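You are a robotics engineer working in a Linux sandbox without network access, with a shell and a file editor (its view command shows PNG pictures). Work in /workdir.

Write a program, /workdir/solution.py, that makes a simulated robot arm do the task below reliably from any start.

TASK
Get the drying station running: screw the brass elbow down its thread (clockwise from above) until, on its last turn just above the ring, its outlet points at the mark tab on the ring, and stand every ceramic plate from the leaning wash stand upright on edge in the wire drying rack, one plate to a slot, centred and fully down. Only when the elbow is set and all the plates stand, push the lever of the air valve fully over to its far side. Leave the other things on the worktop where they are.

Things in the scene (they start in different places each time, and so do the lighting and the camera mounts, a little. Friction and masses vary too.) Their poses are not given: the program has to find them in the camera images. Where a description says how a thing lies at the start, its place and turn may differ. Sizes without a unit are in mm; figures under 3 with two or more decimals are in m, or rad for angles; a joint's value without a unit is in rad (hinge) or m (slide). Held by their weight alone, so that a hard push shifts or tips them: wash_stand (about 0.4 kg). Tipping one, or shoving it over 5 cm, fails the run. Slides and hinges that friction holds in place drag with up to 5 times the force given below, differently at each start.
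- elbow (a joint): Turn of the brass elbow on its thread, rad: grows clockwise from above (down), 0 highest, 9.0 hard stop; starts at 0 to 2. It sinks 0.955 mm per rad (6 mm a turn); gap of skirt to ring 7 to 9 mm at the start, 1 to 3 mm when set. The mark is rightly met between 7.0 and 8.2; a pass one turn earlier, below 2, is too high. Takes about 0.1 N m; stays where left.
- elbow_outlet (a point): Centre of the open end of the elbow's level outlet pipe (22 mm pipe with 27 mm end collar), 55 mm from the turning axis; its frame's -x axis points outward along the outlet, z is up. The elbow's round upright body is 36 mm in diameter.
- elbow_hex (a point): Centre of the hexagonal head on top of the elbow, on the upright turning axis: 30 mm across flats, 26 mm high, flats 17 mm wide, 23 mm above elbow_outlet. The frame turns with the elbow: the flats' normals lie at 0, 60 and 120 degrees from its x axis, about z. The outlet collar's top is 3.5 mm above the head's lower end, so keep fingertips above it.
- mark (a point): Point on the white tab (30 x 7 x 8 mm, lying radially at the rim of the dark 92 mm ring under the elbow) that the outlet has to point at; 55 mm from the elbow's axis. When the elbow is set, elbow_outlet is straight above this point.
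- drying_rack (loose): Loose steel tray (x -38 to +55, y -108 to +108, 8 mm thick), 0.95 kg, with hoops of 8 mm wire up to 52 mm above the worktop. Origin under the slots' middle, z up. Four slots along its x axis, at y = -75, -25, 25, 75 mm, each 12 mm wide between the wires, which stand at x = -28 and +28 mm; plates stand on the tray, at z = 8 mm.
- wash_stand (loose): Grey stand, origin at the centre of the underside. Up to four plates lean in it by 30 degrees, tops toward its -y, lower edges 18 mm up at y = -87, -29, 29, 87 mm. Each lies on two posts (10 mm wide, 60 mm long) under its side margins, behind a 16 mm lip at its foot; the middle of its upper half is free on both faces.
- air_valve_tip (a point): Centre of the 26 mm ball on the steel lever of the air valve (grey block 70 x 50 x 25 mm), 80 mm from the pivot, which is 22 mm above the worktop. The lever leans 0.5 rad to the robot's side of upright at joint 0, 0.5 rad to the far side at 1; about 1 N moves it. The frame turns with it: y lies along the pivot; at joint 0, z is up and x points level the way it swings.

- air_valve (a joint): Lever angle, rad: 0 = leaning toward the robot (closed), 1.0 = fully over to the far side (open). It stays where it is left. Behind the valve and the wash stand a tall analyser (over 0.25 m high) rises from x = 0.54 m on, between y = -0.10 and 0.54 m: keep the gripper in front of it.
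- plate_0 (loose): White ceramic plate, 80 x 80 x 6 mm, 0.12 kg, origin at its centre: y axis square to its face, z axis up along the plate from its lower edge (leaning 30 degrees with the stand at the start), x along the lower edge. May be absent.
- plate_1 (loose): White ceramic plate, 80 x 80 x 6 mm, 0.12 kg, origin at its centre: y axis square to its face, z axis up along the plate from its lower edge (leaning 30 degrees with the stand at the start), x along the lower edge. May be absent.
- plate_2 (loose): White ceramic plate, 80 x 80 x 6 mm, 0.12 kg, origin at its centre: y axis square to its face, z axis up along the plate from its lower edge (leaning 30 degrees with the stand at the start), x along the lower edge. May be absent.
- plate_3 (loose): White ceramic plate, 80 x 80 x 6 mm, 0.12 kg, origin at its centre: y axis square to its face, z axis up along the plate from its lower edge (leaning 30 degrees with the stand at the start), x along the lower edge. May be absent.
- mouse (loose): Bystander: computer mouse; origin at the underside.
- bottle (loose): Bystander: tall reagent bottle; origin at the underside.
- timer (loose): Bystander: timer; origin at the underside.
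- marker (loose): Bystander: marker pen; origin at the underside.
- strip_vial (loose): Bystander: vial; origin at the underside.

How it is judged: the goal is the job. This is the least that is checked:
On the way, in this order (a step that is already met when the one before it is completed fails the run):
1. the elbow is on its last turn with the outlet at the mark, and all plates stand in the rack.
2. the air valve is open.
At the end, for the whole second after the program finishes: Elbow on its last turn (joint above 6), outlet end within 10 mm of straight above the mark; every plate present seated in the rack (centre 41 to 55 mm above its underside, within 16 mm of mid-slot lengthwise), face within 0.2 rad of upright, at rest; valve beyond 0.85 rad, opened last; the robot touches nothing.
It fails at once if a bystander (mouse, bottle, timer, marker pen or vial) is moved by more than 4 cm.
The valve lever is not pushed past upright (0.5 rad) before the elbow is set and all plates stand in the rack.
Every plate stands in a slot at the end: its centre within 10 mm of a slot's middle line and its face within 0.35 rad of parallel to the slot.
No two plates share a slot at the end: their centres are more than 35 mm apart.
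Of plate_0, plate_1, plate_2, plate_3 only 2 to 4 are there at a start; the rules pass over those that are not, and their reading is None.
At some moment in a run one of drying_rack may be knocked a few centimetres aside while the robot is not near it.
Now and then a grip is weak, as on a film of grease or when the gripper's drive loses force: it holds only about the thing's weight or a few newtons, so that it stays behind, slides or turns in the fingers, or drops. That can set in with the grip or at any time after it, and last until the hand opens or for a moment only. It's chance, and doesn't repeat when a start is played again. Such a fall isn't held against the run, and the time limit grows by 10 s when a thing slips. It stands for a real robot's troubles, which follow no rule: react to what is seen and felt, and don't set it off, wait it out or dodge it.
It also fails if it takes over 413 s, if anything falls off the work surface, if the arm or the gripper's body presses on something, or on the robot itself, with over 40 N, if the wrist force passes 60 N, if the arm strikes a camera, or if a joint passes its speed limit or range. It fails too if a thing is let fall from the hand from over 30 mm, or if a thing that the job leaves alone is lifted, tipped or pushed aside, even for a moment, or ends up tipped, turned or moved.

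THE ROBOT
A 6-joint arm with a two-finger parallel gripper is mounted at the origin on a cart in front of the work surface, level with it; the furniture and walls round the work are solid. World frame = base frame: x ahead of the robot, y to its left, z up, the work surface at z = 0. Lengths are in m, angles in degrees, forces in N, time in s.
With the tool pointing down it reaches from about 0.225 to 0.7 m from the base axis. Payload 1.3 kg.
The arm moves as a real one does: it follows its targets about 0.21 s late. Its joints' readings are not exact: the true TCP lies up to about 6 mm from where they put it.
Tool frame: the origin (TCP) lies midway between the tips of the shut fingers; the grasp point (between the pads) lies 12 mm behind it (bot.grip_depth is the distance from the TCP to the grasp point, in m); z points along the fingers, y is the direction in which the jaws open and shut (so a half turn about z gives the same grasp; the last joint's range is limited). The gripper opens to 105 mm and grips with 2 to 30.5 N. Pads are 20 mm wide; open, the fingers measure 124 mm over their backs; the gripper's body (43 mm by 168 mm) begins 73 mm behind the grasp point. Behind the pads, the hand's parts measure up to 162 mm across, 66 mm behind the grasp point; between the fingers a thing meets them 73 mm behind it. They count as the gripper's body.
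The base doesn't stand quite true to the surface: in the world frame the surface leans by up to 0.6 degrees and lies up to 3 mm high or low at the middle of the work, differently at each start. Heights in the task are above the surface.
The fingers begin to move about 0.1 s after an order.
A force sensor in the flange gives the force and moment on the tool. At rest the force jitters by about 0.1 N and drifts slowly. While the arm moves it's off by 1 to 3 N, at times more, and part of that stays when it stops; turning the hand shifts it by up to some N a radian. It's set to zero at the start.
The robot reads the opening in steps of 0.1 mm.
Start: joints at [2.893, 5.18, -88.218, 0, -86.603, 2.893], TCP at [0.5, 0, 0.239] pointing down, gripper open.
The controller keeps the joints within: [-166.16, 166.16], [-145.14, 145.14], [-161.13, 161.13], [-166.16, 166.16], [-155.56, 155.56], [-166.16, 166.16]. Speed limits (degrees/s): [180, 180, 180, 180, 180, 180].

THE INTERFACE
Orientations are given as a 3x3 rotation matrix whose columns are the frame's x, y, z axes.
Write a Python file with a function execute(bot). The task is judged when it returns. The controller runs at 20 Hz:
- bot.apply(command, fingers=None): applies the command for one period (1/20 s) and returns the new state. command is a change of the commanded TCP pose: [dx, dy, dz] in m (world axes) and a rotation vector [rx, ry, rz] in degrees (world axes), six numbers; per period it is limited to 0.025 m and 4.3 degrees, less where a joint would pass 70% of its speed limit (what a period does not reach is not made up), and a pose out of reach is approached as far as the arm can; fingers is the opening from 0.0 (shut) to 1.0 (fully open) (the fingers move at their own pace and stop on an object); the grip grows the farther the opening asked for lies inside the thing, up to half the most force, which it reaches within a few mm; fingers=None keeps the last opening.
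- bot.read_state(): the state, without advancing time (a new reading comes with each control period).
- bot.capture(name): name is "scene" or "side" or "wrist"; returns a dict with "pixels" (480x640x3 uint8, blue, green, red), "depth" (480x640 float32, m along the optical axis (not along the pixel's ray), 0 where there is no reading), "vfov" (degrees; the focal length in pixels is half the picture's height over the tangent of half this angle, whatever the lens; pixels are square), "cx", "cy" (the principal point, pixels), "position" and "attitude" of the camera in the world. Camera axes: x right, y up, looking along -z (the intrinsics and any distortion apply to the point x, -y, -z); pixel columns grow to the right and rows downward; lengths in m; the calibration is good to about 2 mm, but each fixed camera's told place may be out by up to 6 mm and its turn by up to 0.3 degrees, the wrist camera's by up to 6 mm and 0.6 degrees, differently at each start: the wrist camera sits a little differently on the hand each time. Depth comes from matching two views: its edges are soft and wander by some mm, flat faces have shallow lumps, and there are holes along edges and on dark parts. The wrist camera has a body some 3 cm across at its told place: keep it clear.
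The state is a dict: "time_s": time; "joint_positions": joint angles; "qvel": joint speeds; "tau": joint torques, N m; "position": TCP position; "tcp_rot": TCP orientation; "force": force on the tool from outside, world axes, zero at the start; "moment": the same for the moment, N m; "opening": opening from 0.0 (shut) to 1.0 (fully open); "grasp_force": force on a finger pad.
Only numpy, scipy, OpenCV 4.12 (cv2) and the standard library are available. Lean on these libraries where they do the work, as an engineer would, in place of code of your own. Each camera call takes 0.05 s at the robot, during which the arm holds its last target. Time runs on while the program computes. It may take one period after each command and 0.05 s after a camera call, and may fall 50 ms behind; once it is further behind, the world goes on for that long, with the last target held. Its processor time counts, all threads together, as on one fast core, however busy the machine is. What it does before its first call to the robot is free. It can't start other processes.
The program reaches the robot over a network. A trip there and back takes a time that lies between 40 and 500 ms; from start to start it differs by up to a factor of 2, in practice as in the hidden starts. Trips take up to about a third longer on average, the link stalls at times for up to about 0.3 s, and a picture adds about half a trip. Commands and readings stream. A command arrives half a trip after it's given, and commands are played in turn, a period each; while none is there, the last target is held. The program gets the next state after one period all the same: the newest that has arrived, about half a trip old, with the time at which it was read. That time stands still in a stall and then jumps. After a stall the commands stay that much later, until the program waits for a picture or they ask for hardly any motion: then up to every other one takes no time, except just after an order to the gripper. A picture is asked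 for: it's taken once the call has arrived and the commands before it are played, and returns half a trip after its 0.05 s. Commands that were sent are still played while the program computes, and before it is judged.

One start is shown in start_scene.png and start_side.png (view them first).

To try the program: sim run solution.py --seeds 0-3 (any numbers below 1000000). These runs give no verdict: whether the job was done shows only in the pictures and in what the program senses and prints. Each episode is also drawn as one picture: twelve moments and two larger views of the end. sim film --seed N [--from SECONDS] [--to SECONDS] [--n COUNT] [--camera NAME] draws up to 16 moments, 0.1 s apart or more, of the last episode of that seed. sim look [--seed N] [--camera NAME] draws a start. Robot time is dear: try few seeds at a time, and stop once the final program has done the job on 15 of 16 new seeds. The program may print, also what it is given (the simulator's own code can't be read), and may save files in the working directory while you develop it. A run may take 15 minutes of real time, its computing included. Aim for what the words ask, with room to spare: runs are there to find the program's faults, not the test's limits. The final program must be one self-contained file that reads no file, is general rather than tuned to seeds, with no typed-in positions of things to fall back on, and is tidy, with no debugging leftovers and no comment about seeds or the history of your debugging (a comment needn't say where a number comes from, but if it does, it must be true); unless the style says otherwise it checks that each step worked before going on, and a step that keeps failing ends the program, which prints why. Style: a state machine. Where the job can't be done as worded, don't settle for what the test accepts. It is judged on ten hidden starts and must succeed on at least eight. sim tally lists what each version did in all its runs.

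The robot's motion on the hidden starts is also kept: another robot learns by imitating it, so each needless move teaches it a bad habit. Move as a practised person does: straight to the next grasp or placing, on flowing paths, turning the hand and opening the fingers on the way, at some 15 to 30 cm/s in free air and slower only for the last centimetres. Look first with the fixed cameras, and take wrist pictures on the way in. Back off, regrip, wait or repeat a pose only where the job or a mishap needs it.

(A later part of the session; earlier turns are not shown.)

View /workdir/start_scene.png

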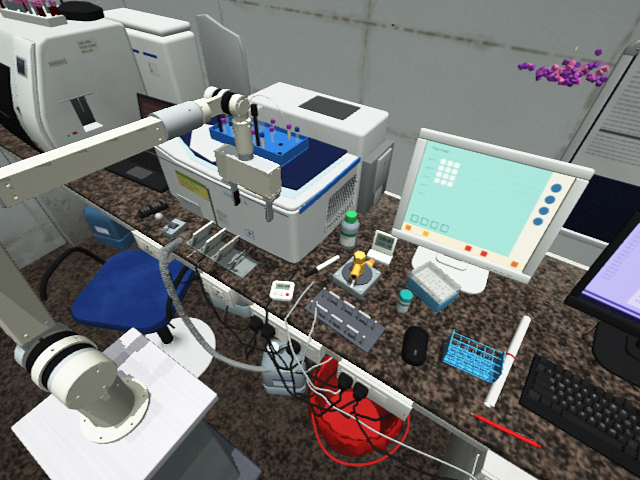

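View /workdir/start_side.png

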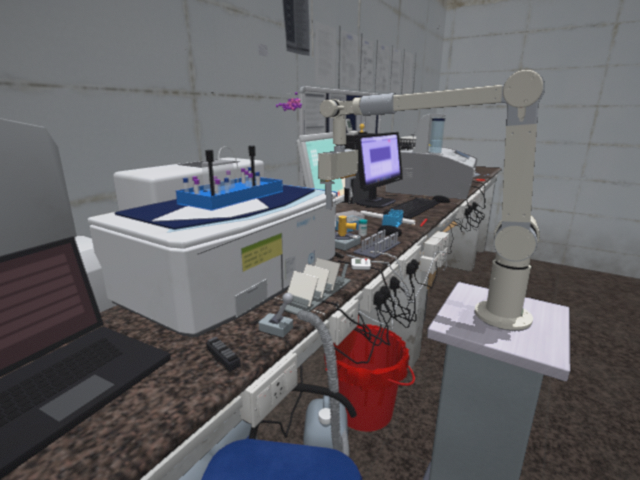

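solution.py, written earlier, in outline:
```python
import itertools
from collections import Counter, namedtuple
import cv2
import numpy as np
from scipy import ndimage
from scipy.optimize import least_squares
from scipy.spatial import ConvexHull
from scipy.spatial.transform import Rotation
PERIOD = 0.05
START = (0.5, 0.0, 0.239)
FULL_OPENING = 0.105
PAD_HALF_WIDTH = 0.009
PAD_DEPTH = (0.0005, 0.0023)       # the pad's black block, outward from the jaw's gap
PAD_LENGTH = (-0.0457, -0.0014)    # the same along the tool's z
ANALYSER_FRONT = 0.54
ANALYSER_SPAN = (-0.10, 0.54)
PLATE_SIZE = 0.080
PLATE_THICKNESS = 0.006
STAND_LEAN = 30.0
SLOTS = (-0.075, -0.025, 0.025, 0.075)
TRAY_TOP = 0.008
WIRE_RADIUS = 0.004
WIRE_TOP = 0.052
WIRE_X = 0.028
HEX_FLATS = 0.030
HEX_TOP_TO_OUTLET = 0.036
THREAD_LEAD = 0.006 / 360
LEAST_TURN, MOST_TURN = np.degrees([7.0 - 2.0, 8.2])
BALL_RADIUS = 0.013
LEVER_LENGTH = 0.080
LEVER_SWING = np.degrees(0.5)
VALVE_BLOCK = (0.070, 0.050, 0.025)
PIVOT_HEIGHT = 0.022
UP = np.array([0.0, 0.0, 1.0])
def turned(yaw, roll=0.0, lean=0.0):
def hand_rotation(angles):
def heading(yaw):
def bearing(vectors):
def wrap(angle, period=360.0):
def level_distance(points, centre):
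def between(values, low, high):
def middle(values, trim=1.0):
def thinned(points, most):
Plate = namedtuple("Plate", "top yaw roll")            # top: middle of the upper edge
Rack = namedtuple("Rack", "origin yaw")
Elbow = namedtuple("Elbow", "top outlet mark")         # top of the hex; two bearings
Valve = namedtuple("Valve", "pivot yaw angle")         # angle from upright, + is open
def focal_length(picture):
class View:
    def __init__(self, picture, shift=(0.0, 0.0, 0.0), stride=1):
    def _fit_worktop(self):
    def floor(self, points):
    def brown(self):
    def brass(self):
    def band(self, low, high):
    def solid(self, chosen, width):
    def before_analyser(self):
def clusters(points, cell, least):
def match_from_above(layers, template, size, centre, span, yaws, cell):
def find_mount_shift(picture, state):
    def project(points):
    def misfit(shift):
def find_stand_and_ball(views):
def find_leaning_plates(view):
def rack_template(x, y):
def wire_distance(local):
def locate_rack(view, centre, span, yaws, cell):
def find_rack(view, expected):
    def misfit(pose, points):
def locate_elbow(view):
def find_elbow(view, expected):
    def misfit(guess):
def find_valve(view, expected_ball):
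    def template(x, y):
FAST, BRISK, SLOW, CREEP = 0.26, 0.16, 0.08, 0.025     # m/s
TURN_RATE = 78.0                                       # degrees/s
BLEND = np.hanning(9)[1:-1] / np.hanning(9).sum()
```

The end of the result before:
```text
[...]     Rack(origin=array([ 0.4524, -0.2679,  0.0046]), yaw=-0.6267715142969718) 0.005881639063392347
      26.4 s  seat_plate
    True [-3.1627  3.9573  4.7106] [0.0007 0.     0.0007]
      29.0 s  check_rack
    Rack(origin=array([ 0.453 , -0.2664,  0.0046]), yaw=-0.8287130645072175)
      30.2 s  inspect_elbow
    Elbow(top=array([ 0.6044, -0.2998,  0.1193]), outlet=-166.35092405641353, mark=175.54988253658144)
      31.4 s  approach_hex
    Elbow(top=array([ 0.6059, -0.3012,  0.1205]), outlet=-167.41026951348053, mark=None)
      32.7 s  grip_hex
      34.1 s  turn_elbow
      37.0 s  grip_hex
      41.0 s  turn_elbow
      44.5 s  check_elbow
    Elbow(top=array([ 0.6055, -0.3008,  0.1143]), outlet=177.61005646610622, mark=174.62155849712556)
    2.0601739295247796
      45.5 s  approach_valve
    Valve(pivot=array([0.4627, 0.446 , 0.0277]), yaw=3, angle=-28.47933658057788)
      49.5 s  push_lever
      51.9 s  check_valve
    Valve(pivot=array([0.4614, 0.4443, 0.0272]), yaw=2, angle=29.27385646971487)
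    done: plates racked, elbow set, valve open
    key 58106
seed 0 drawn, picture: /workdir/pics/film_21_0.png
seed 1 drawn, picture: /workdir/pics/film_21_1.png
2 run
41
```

```bash
cd /workdir; cat > rec.py <<'E'
from solution import *
import pickle,glob,sys
np.set_printoptions(precision=4,suppress=True,linewidth=200,legacy='1.25')
def load(k):
    log,pics,txt=pickle.load(open('data/r_%s.pkl'%k,'rb'));w=[p for p in pics if p[0]=='wrist'][0]
    return log,pics,txt,find_mount_shift(w[2],w[3])
def sheet(k,name='a.png',sel=None,n=4,s=.75):
    log,pics,txt,sh=load(k);ims=[]
    for i,p in enumerate(pics):
        if (sel is None and i>2) or (sel and i in sel):
            im=cv2.resize(p[2]['pixels'],None,fx=s,fy=s,interpolation=cv2.INTER_AREA);cv2.putText(im,'%d t=%.1f'%(i,p[3]['time_s']),(5,20),0,.6,(0,0,255),2);ims.append(im)
    while len(ims)%n: ims.append(ims[0]*0)
    cv2.imwrite(name,np.vstack([np.hstack(ims[i:i+n]) for i in range(0,len(ims),n)]))
def trace(k,t0,t1,st=1):
    log,pics,txt,sh=load(k);P=np.array(START)+np.cumsum([l[0][:3] for l in log],0)
    for i,(c,f,s) in enumerate(log):
        if t0<=s['time_s']<=t1:
            for j,t in txt:
                if j==i: print('##',t[:100])
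            if i%st==0: print('%.2f'%s['time_s'],(P[i]*1e3).round(1),((s['position']-P[i])*1e3).round(1),'F',s['force'].round(1),'Mz %.2f'%s['moment'][2],'f',f if f is None else round(f*105),'gap %.1f'%(s['opening']*105),'g %.1f'%s['grasp_force'],'j6 %.1f'%s['joint_positions'][5])
E
python3 -c "
from rec import *
sheet(35532,'a.png');sheet(58106,'b.png');trace(35532,3,10,2);print();trace(35532,13.5,16);"
```

View /workdir/a.png

View /workdir/b.png

```text
3.08 [471.1  22.7  96.2] [-26.8  -9.3  26.9] F [ 0.3 -0.5  4.6] Mz -0.01 f None gap 29.0 g 0.0 j6 -31.7
3.17 [473.   26.7  89.6] [-24.8 -13.4  30.2] F [-0.6 -1.   4.2] Mz -0.01 f None gap 28.1 g 0.0 j6 -32.7
3.27 [474.8  30.7  82.9] [-18.8 -16.5  31. ] F [-0.6 -0.7  5.4] Mz 0.01 f None gap 28.0 g 0.0 j6 -34.5
3.37 [476.7  34.7  76.2] [-14.6 -18.6  31.4] F [-0.8 -2.1  4.7] Mz -0.01 f None gap 28.0 g 0.0 j6 -35.8
3.47 [478.5  38.5  69.8] [-11.8 -19.3  30.6] F [-1.2 -0.3  5.1] Mz 0.04 f None gap 28.0 g 0.0 j6 -36.9
3.58 [479.8  41.2  65.3] [ -9.4 -17.5  27.7] F [-0.7 -1.1  4.5] Mz 0.01 f None gap 28.0 g 0.0 j6 -37.7
3.67 [480.3  42.2  63.8] [ -7.2 -14.1  22.4] F [-1.1 -0.8  4.7] Mz 0.00 f None gap 28.0 g 0.0 j6 -38.2
3.77 [480.3  42.2  63.7] [ -5.1 -10.2  16.4] F [-0.5 -1.4  4.9] Mz -0.01 f None gap 28.0 g 0.0 j6 -38.7
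3.88 [480.3  42.2  63.7] [-2.9 -6.   9.6] F [-0.4 -0.9  4.7] Mz -0.00 f 0 gap 28.0 g 0.0 j6 -39.2
3.97 [480.3  42.2  63.7] [-1.6 -3.2  5. ] F [-0.9 -0.8  4.4] Mz 0.01 f 0 gap 28.0 g 0.0 j6 -39.6
4.08 [480.3  42.2  63.7] [-0.6 -1.3  1.8] F [-0.6 -0.5  4.9] Mz 0.02 f 0 gap 28.0 g 0.0 j6 -39.8
4.16 [480.3  42.2  63.7] [-0.2 -0.6  0.7] F [-0.4 -1.1  4.8] Mz 0.01 f 0 gap 28.0 g 0.0 j6 -39.9
4.27 [480.3  42.2  63.7] [ 0.1 -0.3  0.1] F [-0.1 -0.8  4.7] Mz -0.01 f 0 gap 15.6 g 0.0 j6 -40.0
4.38 [480.3  42.2  63.7] [0.4 0.3 0.4] F [-1.2 -0.3  5.6] Mz 0.14 f 0 gap 5.9 g 15.2 j6 -40.1
##    4.4 s  carry_plate
4.47 [480.3  41.7  64.6] [ 0.4  0.7 -0.5] F [-2.  -0.1  6.2] Mz 0.21 f None gap 5.9 g 15.2 j6 -40.1
4.57 [480.5  39.4  69.3] [ 0.3  3.1 -5.2] F [-2.2 -0.2  6.5] Mz 0.26 f None gap 5.9 g 15.2 j6 -40.1
4.67 [480.8  34.1  79.3] [ -0.1   8.4 -15.2] F [-2.8 -0.   7.8] Mz 0.31 f None gap 5.9 g 15.2 j6 -40.1
4.78 [481.5  25.1  95.7] [ -0.7  17.3 -31.6] F [-2.5  0.2  8.2] Mz 0.33 f None gap 5.9 g 15.3 j6 -40.1
4.88 [482.2  13.  117. ] [ -1.6  29.3 -52.9] F [-0.6  1.6  6.9] Mz 0.25 f None gap 5.9 g 15.3 j6 -40.0
4.97 [482.8  -2.3 135.3] [ -3.5  44.1 -71. ] F [-0.3  1.6  3.9] Mz 0.18 f None gap 5.9 g 15.2 j6 -39.7
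5.05 [482.5 -23.5 144.1] [ -4.7  62.7 -76.2] F [-0.6  1.3  2.9] Mz 0.20 f None gap 5.9 g 15.2 j6 -39.1
5.17 [481.6 -48.8 146.3] [ -2.3  79.3 -63.2] F [-1.1 -1.8  2.7] Mz 0.00 f None gap 5.9 g 15.2 j6 -38.0
5.27 [480.7 -74.8 147.3] [  0.4  95.  -46.7] F [ 0.2 -1.1  3.2] Mz 0.01 f None gap 5.9 g 15.2 j6 -36.8
5.38 [ 479.8 -100.7  148.4] [  2.7 106.6 -28.9] F [-0.2 -0.1  3.5] Mz -0.01 f None gap 5.9 g 15.2 j6 -35.7
5.47 [ 478.8 -126.7  149.5] [  4.2 115.3 -18.4] F [-0.8  0.3  3.7] Mz 0.01 f None gap 5.9 g 15.2 j6 -35.2
5.58 [ 477.9 -152.7  150.5] [  4.6 117.5 -12.1] F [-0.3  0.1  3.6] Mz 0.02 f None gap 5.9 g 15.2 j6 -35.1
5.66 [ 477.  -178.6  151.6] [  4.7 123.4 -10.2] F [0.6 0.  3.1] Mz -0.02 f None gap 5.9 g 15.2 j6 -35.1
5.76 [ 476.1 -204.6  152.7] [  4.4 124.7  -8.1] F [-0.3  0.1  2.3] Mz 0.04 f None gap 5.9 g 15.2 j6 -35.3
5.88 [ 475.1 -230.5  153.7] [  4.6 120.7  -5.2] F [ 0.6 -0.5  2.5] Mz -0.01 f None gap 5.9 g 15.2 j6 -35.7
5.97 [ 474.2 -256.5  154.8] [  4.7 123.   -4.7] F [1.  0.2 3.2] Mz -0.00 f None gap 5.9 g 15.2 j6 -36.0
6.08 [ 473.3 -282.5  155.8] [  4.5 120.9  -4.6] F [0.3 1.1 1.6] Mz 0.02 f None gap 5.9 g 15.2 j6 -36.3
6.17 [ 472.4 -306.   156.8] [  4.4 118.5  -4.4] F [0.1 0.1 2.4] Mz 0.00 f None gap 5.9 g 15.2 j6 -36.6
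6.28 [ 471.9 -319.5  157.4] [  3.9 106.1  -3.8] F [0.2 0.6 1.2] Mz 0.01 f None gap 5.9 g 15.2 j6 -36.7
6.38 [ 471.8 -322.5  157.5] [ 3.  83.1 -2.8] F [1.5 0.3 0.4] Mz -0.00 f None gap 5.9 g 15.2 j6 -36.8
## Rack(origin=array([ 0.4837, -0.3009,  0.0035]), yaw=-7.296732584562493) 0.005988577955454026
##    6.8 s  seat_plate
6.95 [ 471.9 -322.8  157.4] [-0.1  2.3 -0.5] F [1.  0.3 0.2] Mz -0.01 f None gap 5.9 g 15.2 j6 -36.7
7.02 [ 472.7 -326.8  156.1] [-0.9  5.6  0.8] F [ 1.   0.3 -0.5] Mz 0.01 f None gap 5.9 g 15.2 j6 -36.7
7.14 [ 474.8 -337.7  152.4] [-2.9 15.8  4.6] F [ 1.   0.5 -0.1] Mz 0.01 f None gap 5.9 g 15.2 j6 -36.7
7.25 [ 477.6 -352.4  147.5] [-5.7 30.1  9.4] F [ 1.2  0.6 -0.7] Mz 0.01 f None gap 5.9 g 15.3 j6 -36.7
7.33 [ 480.2 -366.1  142.3] [-8.3 42.8 14.5] F [ 1.2  0.2 -0.7] Mz 0.00 f None gap 5.9 g 15.3 j6 -36.8
7.45 [ 481.8 -374.3  135.9] [-8.8 46.6 19.8] F [ 1.4  0.4 -0.6] Mz -0.01 f None gap 5.9 g 15.3 j6 -37.6
7.53 [ 482.1 -376.3  128.3] [-7.6 41.8 25.5] F [ 1.7  1.1 -0.1] Mz 0.02 f None gap 5.9 g 15.2 j6 -38.9
7.65 [ 482.2 -376.3  120.3] [-5.1 28.8 29.1] F [ 1.  -0.  -0.2] Mz -0.00 f None gap 5.9 g 15.3 j6 -41.1
7.72 [ 482.2 -376.3  112.3] [-3.4 19.7 33.6] F [ 0.7  0.6 -0.9] Mz -0.00 f None gap 5.9 g 15.2 j6 -42.7
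7.85 [ 482.2 -376.3  104.3] [-1.6  8.2 34.2] F [1.5 0.  0.4] Mz -0.02 f None gap 5.9 g 15.2 j6 -44.8
7.95 [ 482.2 -376.3   96.3] [-0.8  3.5 34.9] F [ 0.6 -0.   0.2] Mz -0.01 f None gap 5.9 g 15.2 j6 -45.9
8.03 [ 482.2 -376.3   88.3] [-0.3  1.6 36.8] F [ 1.  -0.  -0.2] Mz -0.00 f None gap 5.9 g 15.3 j6 -46.6
8.14 [ 482.2 -376.3   80.3] [ 1.4 -0.6 38.9] F [ 0.7 -0.1  0.5] Mz -0.01 f None gap 5.9 g 15.2 j6 -47.3
8.25 [ 482.2 -376.3   72.6] [ 1.5 -0.9 38.5] F [ 0.8 -0.8  0.5] Mz -0.03 f None gap 5.9 g 15.2 j6 -47.9
8.33 [ 482.2 -376.3   66.4] [ 1.  -0.6 37.2] F [ 1.1 -1.2  0.8] Mz -0.01 f None gap 5.9 g 15.3 j6 -48.3
8.45 [ 482.2 -376.3   62.7] [ 0.6 -0.2 30.7] F [0.8 0.2 0.5] Mz -0.01 f None gap 5.9 g 15.3 j6 -48.9
8.54 [ 482.2 -376.3   60.3] [ 0.4 -0.1 25.5] F [ 1.2  0.4 -0. ] Mz 0.00 f None gap 5.9 g 15.2 j6 -49.4
8.65 [ 482.2 -376.3   58.9] [ 0.2 -0.  18.4] F [ 0.9 -0.9 -0.2] Mz -0.01 f None gap 5.9 g 15.3 j6 -50.0
8.74 [ 482.2 -376.3   58.5] [ 0.1  0.  12.5] F [ 1.4  0.  -0. ] Mz -0.00 f None gap 5.9 g 15.3 j6 -50.4
8.85 [ 482.2 -376.3   58.5] [-0.   0.1  7. ] F [ 0.8  0.2 -0.2] Mz -0.00 f None gap 5.9 g 15.2 j6 -50.8
8.95 [ 482.2 -376.3   58.5] [ 0.2 -0.1  4.1] F [-0.7  0.4  4.2] Mz 0.03 f None gap 5.9 g 15.3 j6 -51.0
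9.04 [ 482.2 -376.3   58.5] [ 1.  -0.7  3.8] F [0.1 0.5 5.8] Mz 0.03 f None gap 5.9 g 15.3 j6 -51.1
9.12 [ 482.2 -376.3   58.5] [ 1.4 -1.1  3.7] F [-0.5  0.8  8.3] Mz 0.05 f None gap 5.9 g 15.3 j6 -51.2
9.25 [ 482.2 -376.3   58.5] [ 1.7 -1.4  3.7] F [-0.8  0.9  9. ] Mz 0.07 f None gap 5.9 g 15.3 j6 -51.3
9.33 [ 482.2 -376.3   58.5] [ 1.7 -1.4  3.7] F [-1.4  1.3  9.5] Mz 0.08 f None gap 5.9 g 15.3 j6 -51.3
## True [-0.4179  0.8871  8.4245] [ 0.0018 -0.0015  0.0037]
9.45 [ 482.2 -376.3   58.5] [ 1.8 -1.5  3.7] F [-0.6  0.9  8.3] Mz 0.07 f 28 gap 5.9 g 15.3 j6 -51.3
9.54 [ 482.2 -376.3   58.5] [ 1.8 -1.5  3.7] F [-0.6  1.   8.2] Mz 0.07 f 28 gap 5.9 g 15.3 j6 -51.3
9.64 [ 482.2 -376.3   58.5] [ 1.8 -1.5  3.7] F [-0.5  0.8  8.3] Mz 0.07 f 28 gap 5.9 g 15.3 j6 -51.3
##    9.6 s  approach_plate
9.74 [ 481.7 -376.3   60. ] [ 2.2 -1.5  2.2] F [-1.1  1.   8.4] Mz 0.07 f None gap 5.9 g 15.3 j6 -51.3
9.84 [ 479.5 -376.    67.7] [ 3.1 -0.7 -8.8] F [ 1.2 -0.1  1.3] Mz -0.00 f None gap 19.9 g 0.0 j6 -51.3
9.95 [ 475.4 -375.5   81.7] [  6.7  -0.8 -24.1] F [ 1.1 -0.5  1.7] Mz -0.02 f None gap 27.2 g 0.0 j6 -51.3

13.55 [475.9  98.   64.2] [ -6.7 -15.1  25.7] F [-0.6 -0.5  4.6] Mz -0.00 f None gap 28.0 g 0.0 j6 -31.3
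13.58 [476.   98.4  63.6] [ -6.3 -14.2  23.9] F [-0.2 -1.4  4.8] Mz -0.02 f None gap 28.0 g 0.0 j6 -31.5
13.63 [476.1  98.4  63.5] [ -5.5 -12.4  20.7] F [-0.8 -1.8  4.3] Mz -0.03 f None gap 28.0 g 0.0 j6 -31.7
13.70 [476.1  98.4  63.5] [-4.3 -9.9 16.4] F [-0.4 -1.2  4.8] Mz -0.00 f None gap 28.0 g 0.0 j6 -32.0
13.74 [476.1  98.4  63.5] [-3.7 -8.3 13.7] F [-0.3 -1.   5. ] Mz -0.01 f None gap 28.0 g 0.0 j6 -32.3
13.79 [476.1  98.4  63.5] [-3.  -6.5 10.4] F [-0.9 -1.2  5.3] Mz 0.01 f 0 gap 28.0 g 0.0 j6 -32.5
13.85 [476.1  98.4  63.5] [-2.4 -4.5  6.9] F [-0.9 -0.6  5.5] Mz 0.00 f 0 gap 28.0 g 0.0 j6 -32.8
13.88 [476.1  98.4  63.5] [-2.1 -3.6  5.2] F [-0.9 -0.4  4.9] Mz 0.02 f 0 gap 28.0 g 0.0 j6 -32.9
13.95 [476.1  98.4  63.5] [-1.7 -2.1  2.4] F [-1.8 -0.7  5. ] Mz 0.02 f 0 gap 28.0 g 0.0 j6 -33.2
13.97 [476.1  98.4  63.5] [-1.6 -1.7  1.7] F [-1.6 -0.7  5.7] Mz 0.02 f 0 gap 28.0 g 0.0 j6 -33.2
14.05 [476.1  98.4  63.5] [-1.3 -0.9  0.2] F [-0.8 -0.3  4.8] Mz 0.01 f 0 gap 28.0 g 0.0 j6 -33.4
14.09 [476.1  98.4  63.5] [-1.2 -0.6 -0.3] F [-0.9 -0.7  4.8] Mz 0.01 f 0 gap 28.0 g 0.0 j6 -33.4
14.13 [476.1  98.4  63.5] [-1.1 -0.4 -0.6] F [-0.7 -0.6  4.8] Mz 0.01 f 0 gap 25.3 g 0.0 j6 -33.5
14.19 [476.1  98.4  63.5] [-1.  -0.2 -0.9] F [-0.7 -0.9  5.1] Mz 0.01 f 0 gap 15.6 g 0.0 j6 -33.5
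14.23 [476.1  98.4  63.5] [-0.8  0.4 -0.5] F [-6.   4.7 12.4] Mz 0.73 f 0 gap 7.4 g 3.6 j6 -33.5
14.27 [476.1  98.4  63.5] [-0.3  0.5 -0.1] F [-2.3 -1.6  9.1] Mz 0.06 f 0 gap 5.9 g 15.2 j6 -33.5
##   14.3 s  carry_plate
14.35 [476.1  98.4  63.7] [-0.3  0.6 -0.3] F [-1.9 -0.7  8.6] Mz 0.09 f None gap 5.9 g 15.2 j6 -33.5
14.40 [476.1  98.   64.4] [-0.3  1.  -1.1] F [-1.9 -0.2  8.6] Mz 0.14 f None gap 5.9 g 15.2 j6 -33.5
14.44 [476.2  97.1  66.2] [-0.4  1.9 -2.9] F [-0.7  1.8  7. ] Mz 0.12 f None gap 6.0 g 11.4 j6 -33.5
14.47 [476.3  95.6  69.1] [-0.5  3.4 -5.9] F [-0.7  1.4  6.6] Mz 0.14 f None gap 6.0 g 4.5 j6 -33.5
14.53 [476.4  93.4  73.4] [ -0.8   5.7 -10.3] F [-0.6  1.9  7. ] Mz 0.19 f None gap 6.0 g 3.3 j6 -33.5
14.59 [476.7  90.3  79.1] [ -1.1   8.8 -16.2] F [-0.9  1.8  6.4] Mz 0.18 f None gap 6.0 g 3.2 j6 -33.5
14.65 [477.   86.3  86.5] [ -1.4  12.7 -23.8] F [-0.8  1.4  6.2] Mz 0.15 f None gap 6.0 g 3.2 j6 -33.5
14.69 [477.4  81.4  95.6] [ -1.8  17.6 -32.8] F [-0.8  1.6  6.3] Mz 0.16 f None gap 6.0 g 3.2 j6 -33.5
14.75 [477.8  75.6 105.9] [ -2.3  23.2 -43.3] F [-1.   1.5  6.2] Mz 0.16 f None gap 6.0 g 3.2 j6 -33.5
14.80 [478.3  69.3 116.8] [ -3.   29.4 -54.2] F [-0.4  1.2  5.7] Mz 0.11 f None gap 6.0 g 3.2 j6 -33.5
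14.85 [478.7  62.2 127. ] [ -4.   36.3 -64.1] F [-0.6  1.8  5.5] Mz 0.17 f None gap 6.0 g 3.2 j6 -33.3
14.90 [479.   53.9 135.1] [ -4.7  43.5 -71.1] F [-0.7  1.4  4.8] Mz 0.14 f None gap 6.0 g 3.2 j6 -33.1
14.94 [479.1  44.1 140.8] [ -4.8  51.9 -74.4] F [-0.9  1.4  4.4] Mz 0.14 f None gap 6.0 g 3.2 j6 -32.8
15.00 [479.   32.7 143.9] [ -4.3  60.2 -72.3] F [-1.   0.2  3.3] Mz 0.05 f None gap 6.0 g 3.2 j6 -32.3
15.04 [478.7  20.3 145.3] [ -3.6  69.7 -68.7] F [-1.4 -0.7  3.5] Mz -0.00 f None gap 6.0 g 3.2 j6 -31.9
15.10 [478.5   7.4 146. ] [ -2.5  77.7 -60.8] F [-0.8  0.2  3.9] Mz -0.01 f None gap 6.0 g 3.2 j6 -31.3
15.15 [478.2  -5.6 146.4] [ -1.5  86.  -52.9] F [-1.4 -0.3  3.3] Mz -0.01 f None gap 5.5 g 2.9 j6 -30.7
15.20 [477.9 -18.6 146.9] [ -0.4  93.6 -44.2] F [-0.4 -0.8  4.3] Mz 0.00 f None gap 1.9 g 0.0 j6 -30.1
15.25 [477.6 -31.5 147.4] [  0.8 100.2 -35.5] F [-0.2  0.1  4.1] Mz 0.02 f None gap 0.6 g 0.0 j6 -29.6
15.30 [477.4 -44.5 147.9] [  1.8 105.8 -27.7] F [-0.7 -0.5  4.2] Mz 0.01 f None gap 0.4 g 0.0 j6 -29.2
15.35 [477.1 -57.5 148.4] [  2.6 110.1 -21.2] F [-0.2 -0.7  3.7] Mz 0.01 f None gap 0.4 g 0.0 j6 -29.0
15.40 [476.8 -70.5 148.9] [  3.1 113.4 -16.3] F [-0.4 -0.2  4.7] Mz 0.01 f None gap 0.4 g 0.0 j6 -28.9
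15.45 [476.5 -83.5 149.4] [  3.3 115.7 -12.9] F [0.1 0.9 4.9] Mz 0.02 f None gap 0.4 g 0.0 j6 -28.9
15.50 [476.2 -96.5 149.9] [  3.4 117.3 -10.6] F [-0.1 -0.5  4.7] Mz 0.01 f None gap 0.4 g 0.0 j6 -28.9
15.53 [ 475.9 -109.5  150.4] [  3.5 122.3  -9.8] F [-0.6 -0.4  3.8] Mz -0.00 f None gap 0.4 g 0.0 j6 -29.0
15.60 [ 475.7 -122.5  150.8] [  3.4 119.   -8.3] F [ 0.1 -0.5  4.3] Mz 0.02 f None gap 0.4 g 0.0 j6 -29.4
15.65 [ 475.4 -135.4  151.3] [  3.4 119.5  -7.6] F [ 0.4 -1.   3.2] Mz 0.02 f None gap 0.4 g 0.0 j6 -29.7
15.68 [ 475.1 -148.4  151.8] [  3.5 124.   -7.2] F [0.8 0.2 3.5] Mz 0.01 f None gap 0.4 g 0.0 j6 -30.0
15.74 [ 474.8 -161.4  152.3] [  3.6 122.   -5.7] F [0.5 0.2 3.9] Mz 0.02 f None gap 0.4 g 0.0 j6 -30.4
15.79 [ 474.5 -174.4  152.8] [  3.8 122.1  -4.3] F [0.6 0.7 3.1] Mz 0.02 f None gap 0.4 g 0.0 j6 -30.8
15.85 [ 474.3 -187.4  153.3] [  3.9 120.   -3.4] F [-0.   0.4  3.3] Mz 0.02 f None gap 0.4 g 0.0 j6 -31.3
15.89 [ 474.  -200.4  153.8] [  3.8 122.2  -3.2] F [0.5 0.3 2.7] Mz 0.02 f None gap 0.4 g 0.0 j6 -31.7
15.95 [ 473.7 -213.4  154.3] [  3.4 120.4  -3.1] F [-0.   0.5  3. ] Mz 0.00 f None gap 0.4 g 0.0 j6 -32.2
15.99 [ 473.4 -226.4  154.8] [  3.3 122.6  -3.2] F [-0.7  0.1  3.3] Mz 0.02 f None gap 0.4 g 0.0 j6 -32.5
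```

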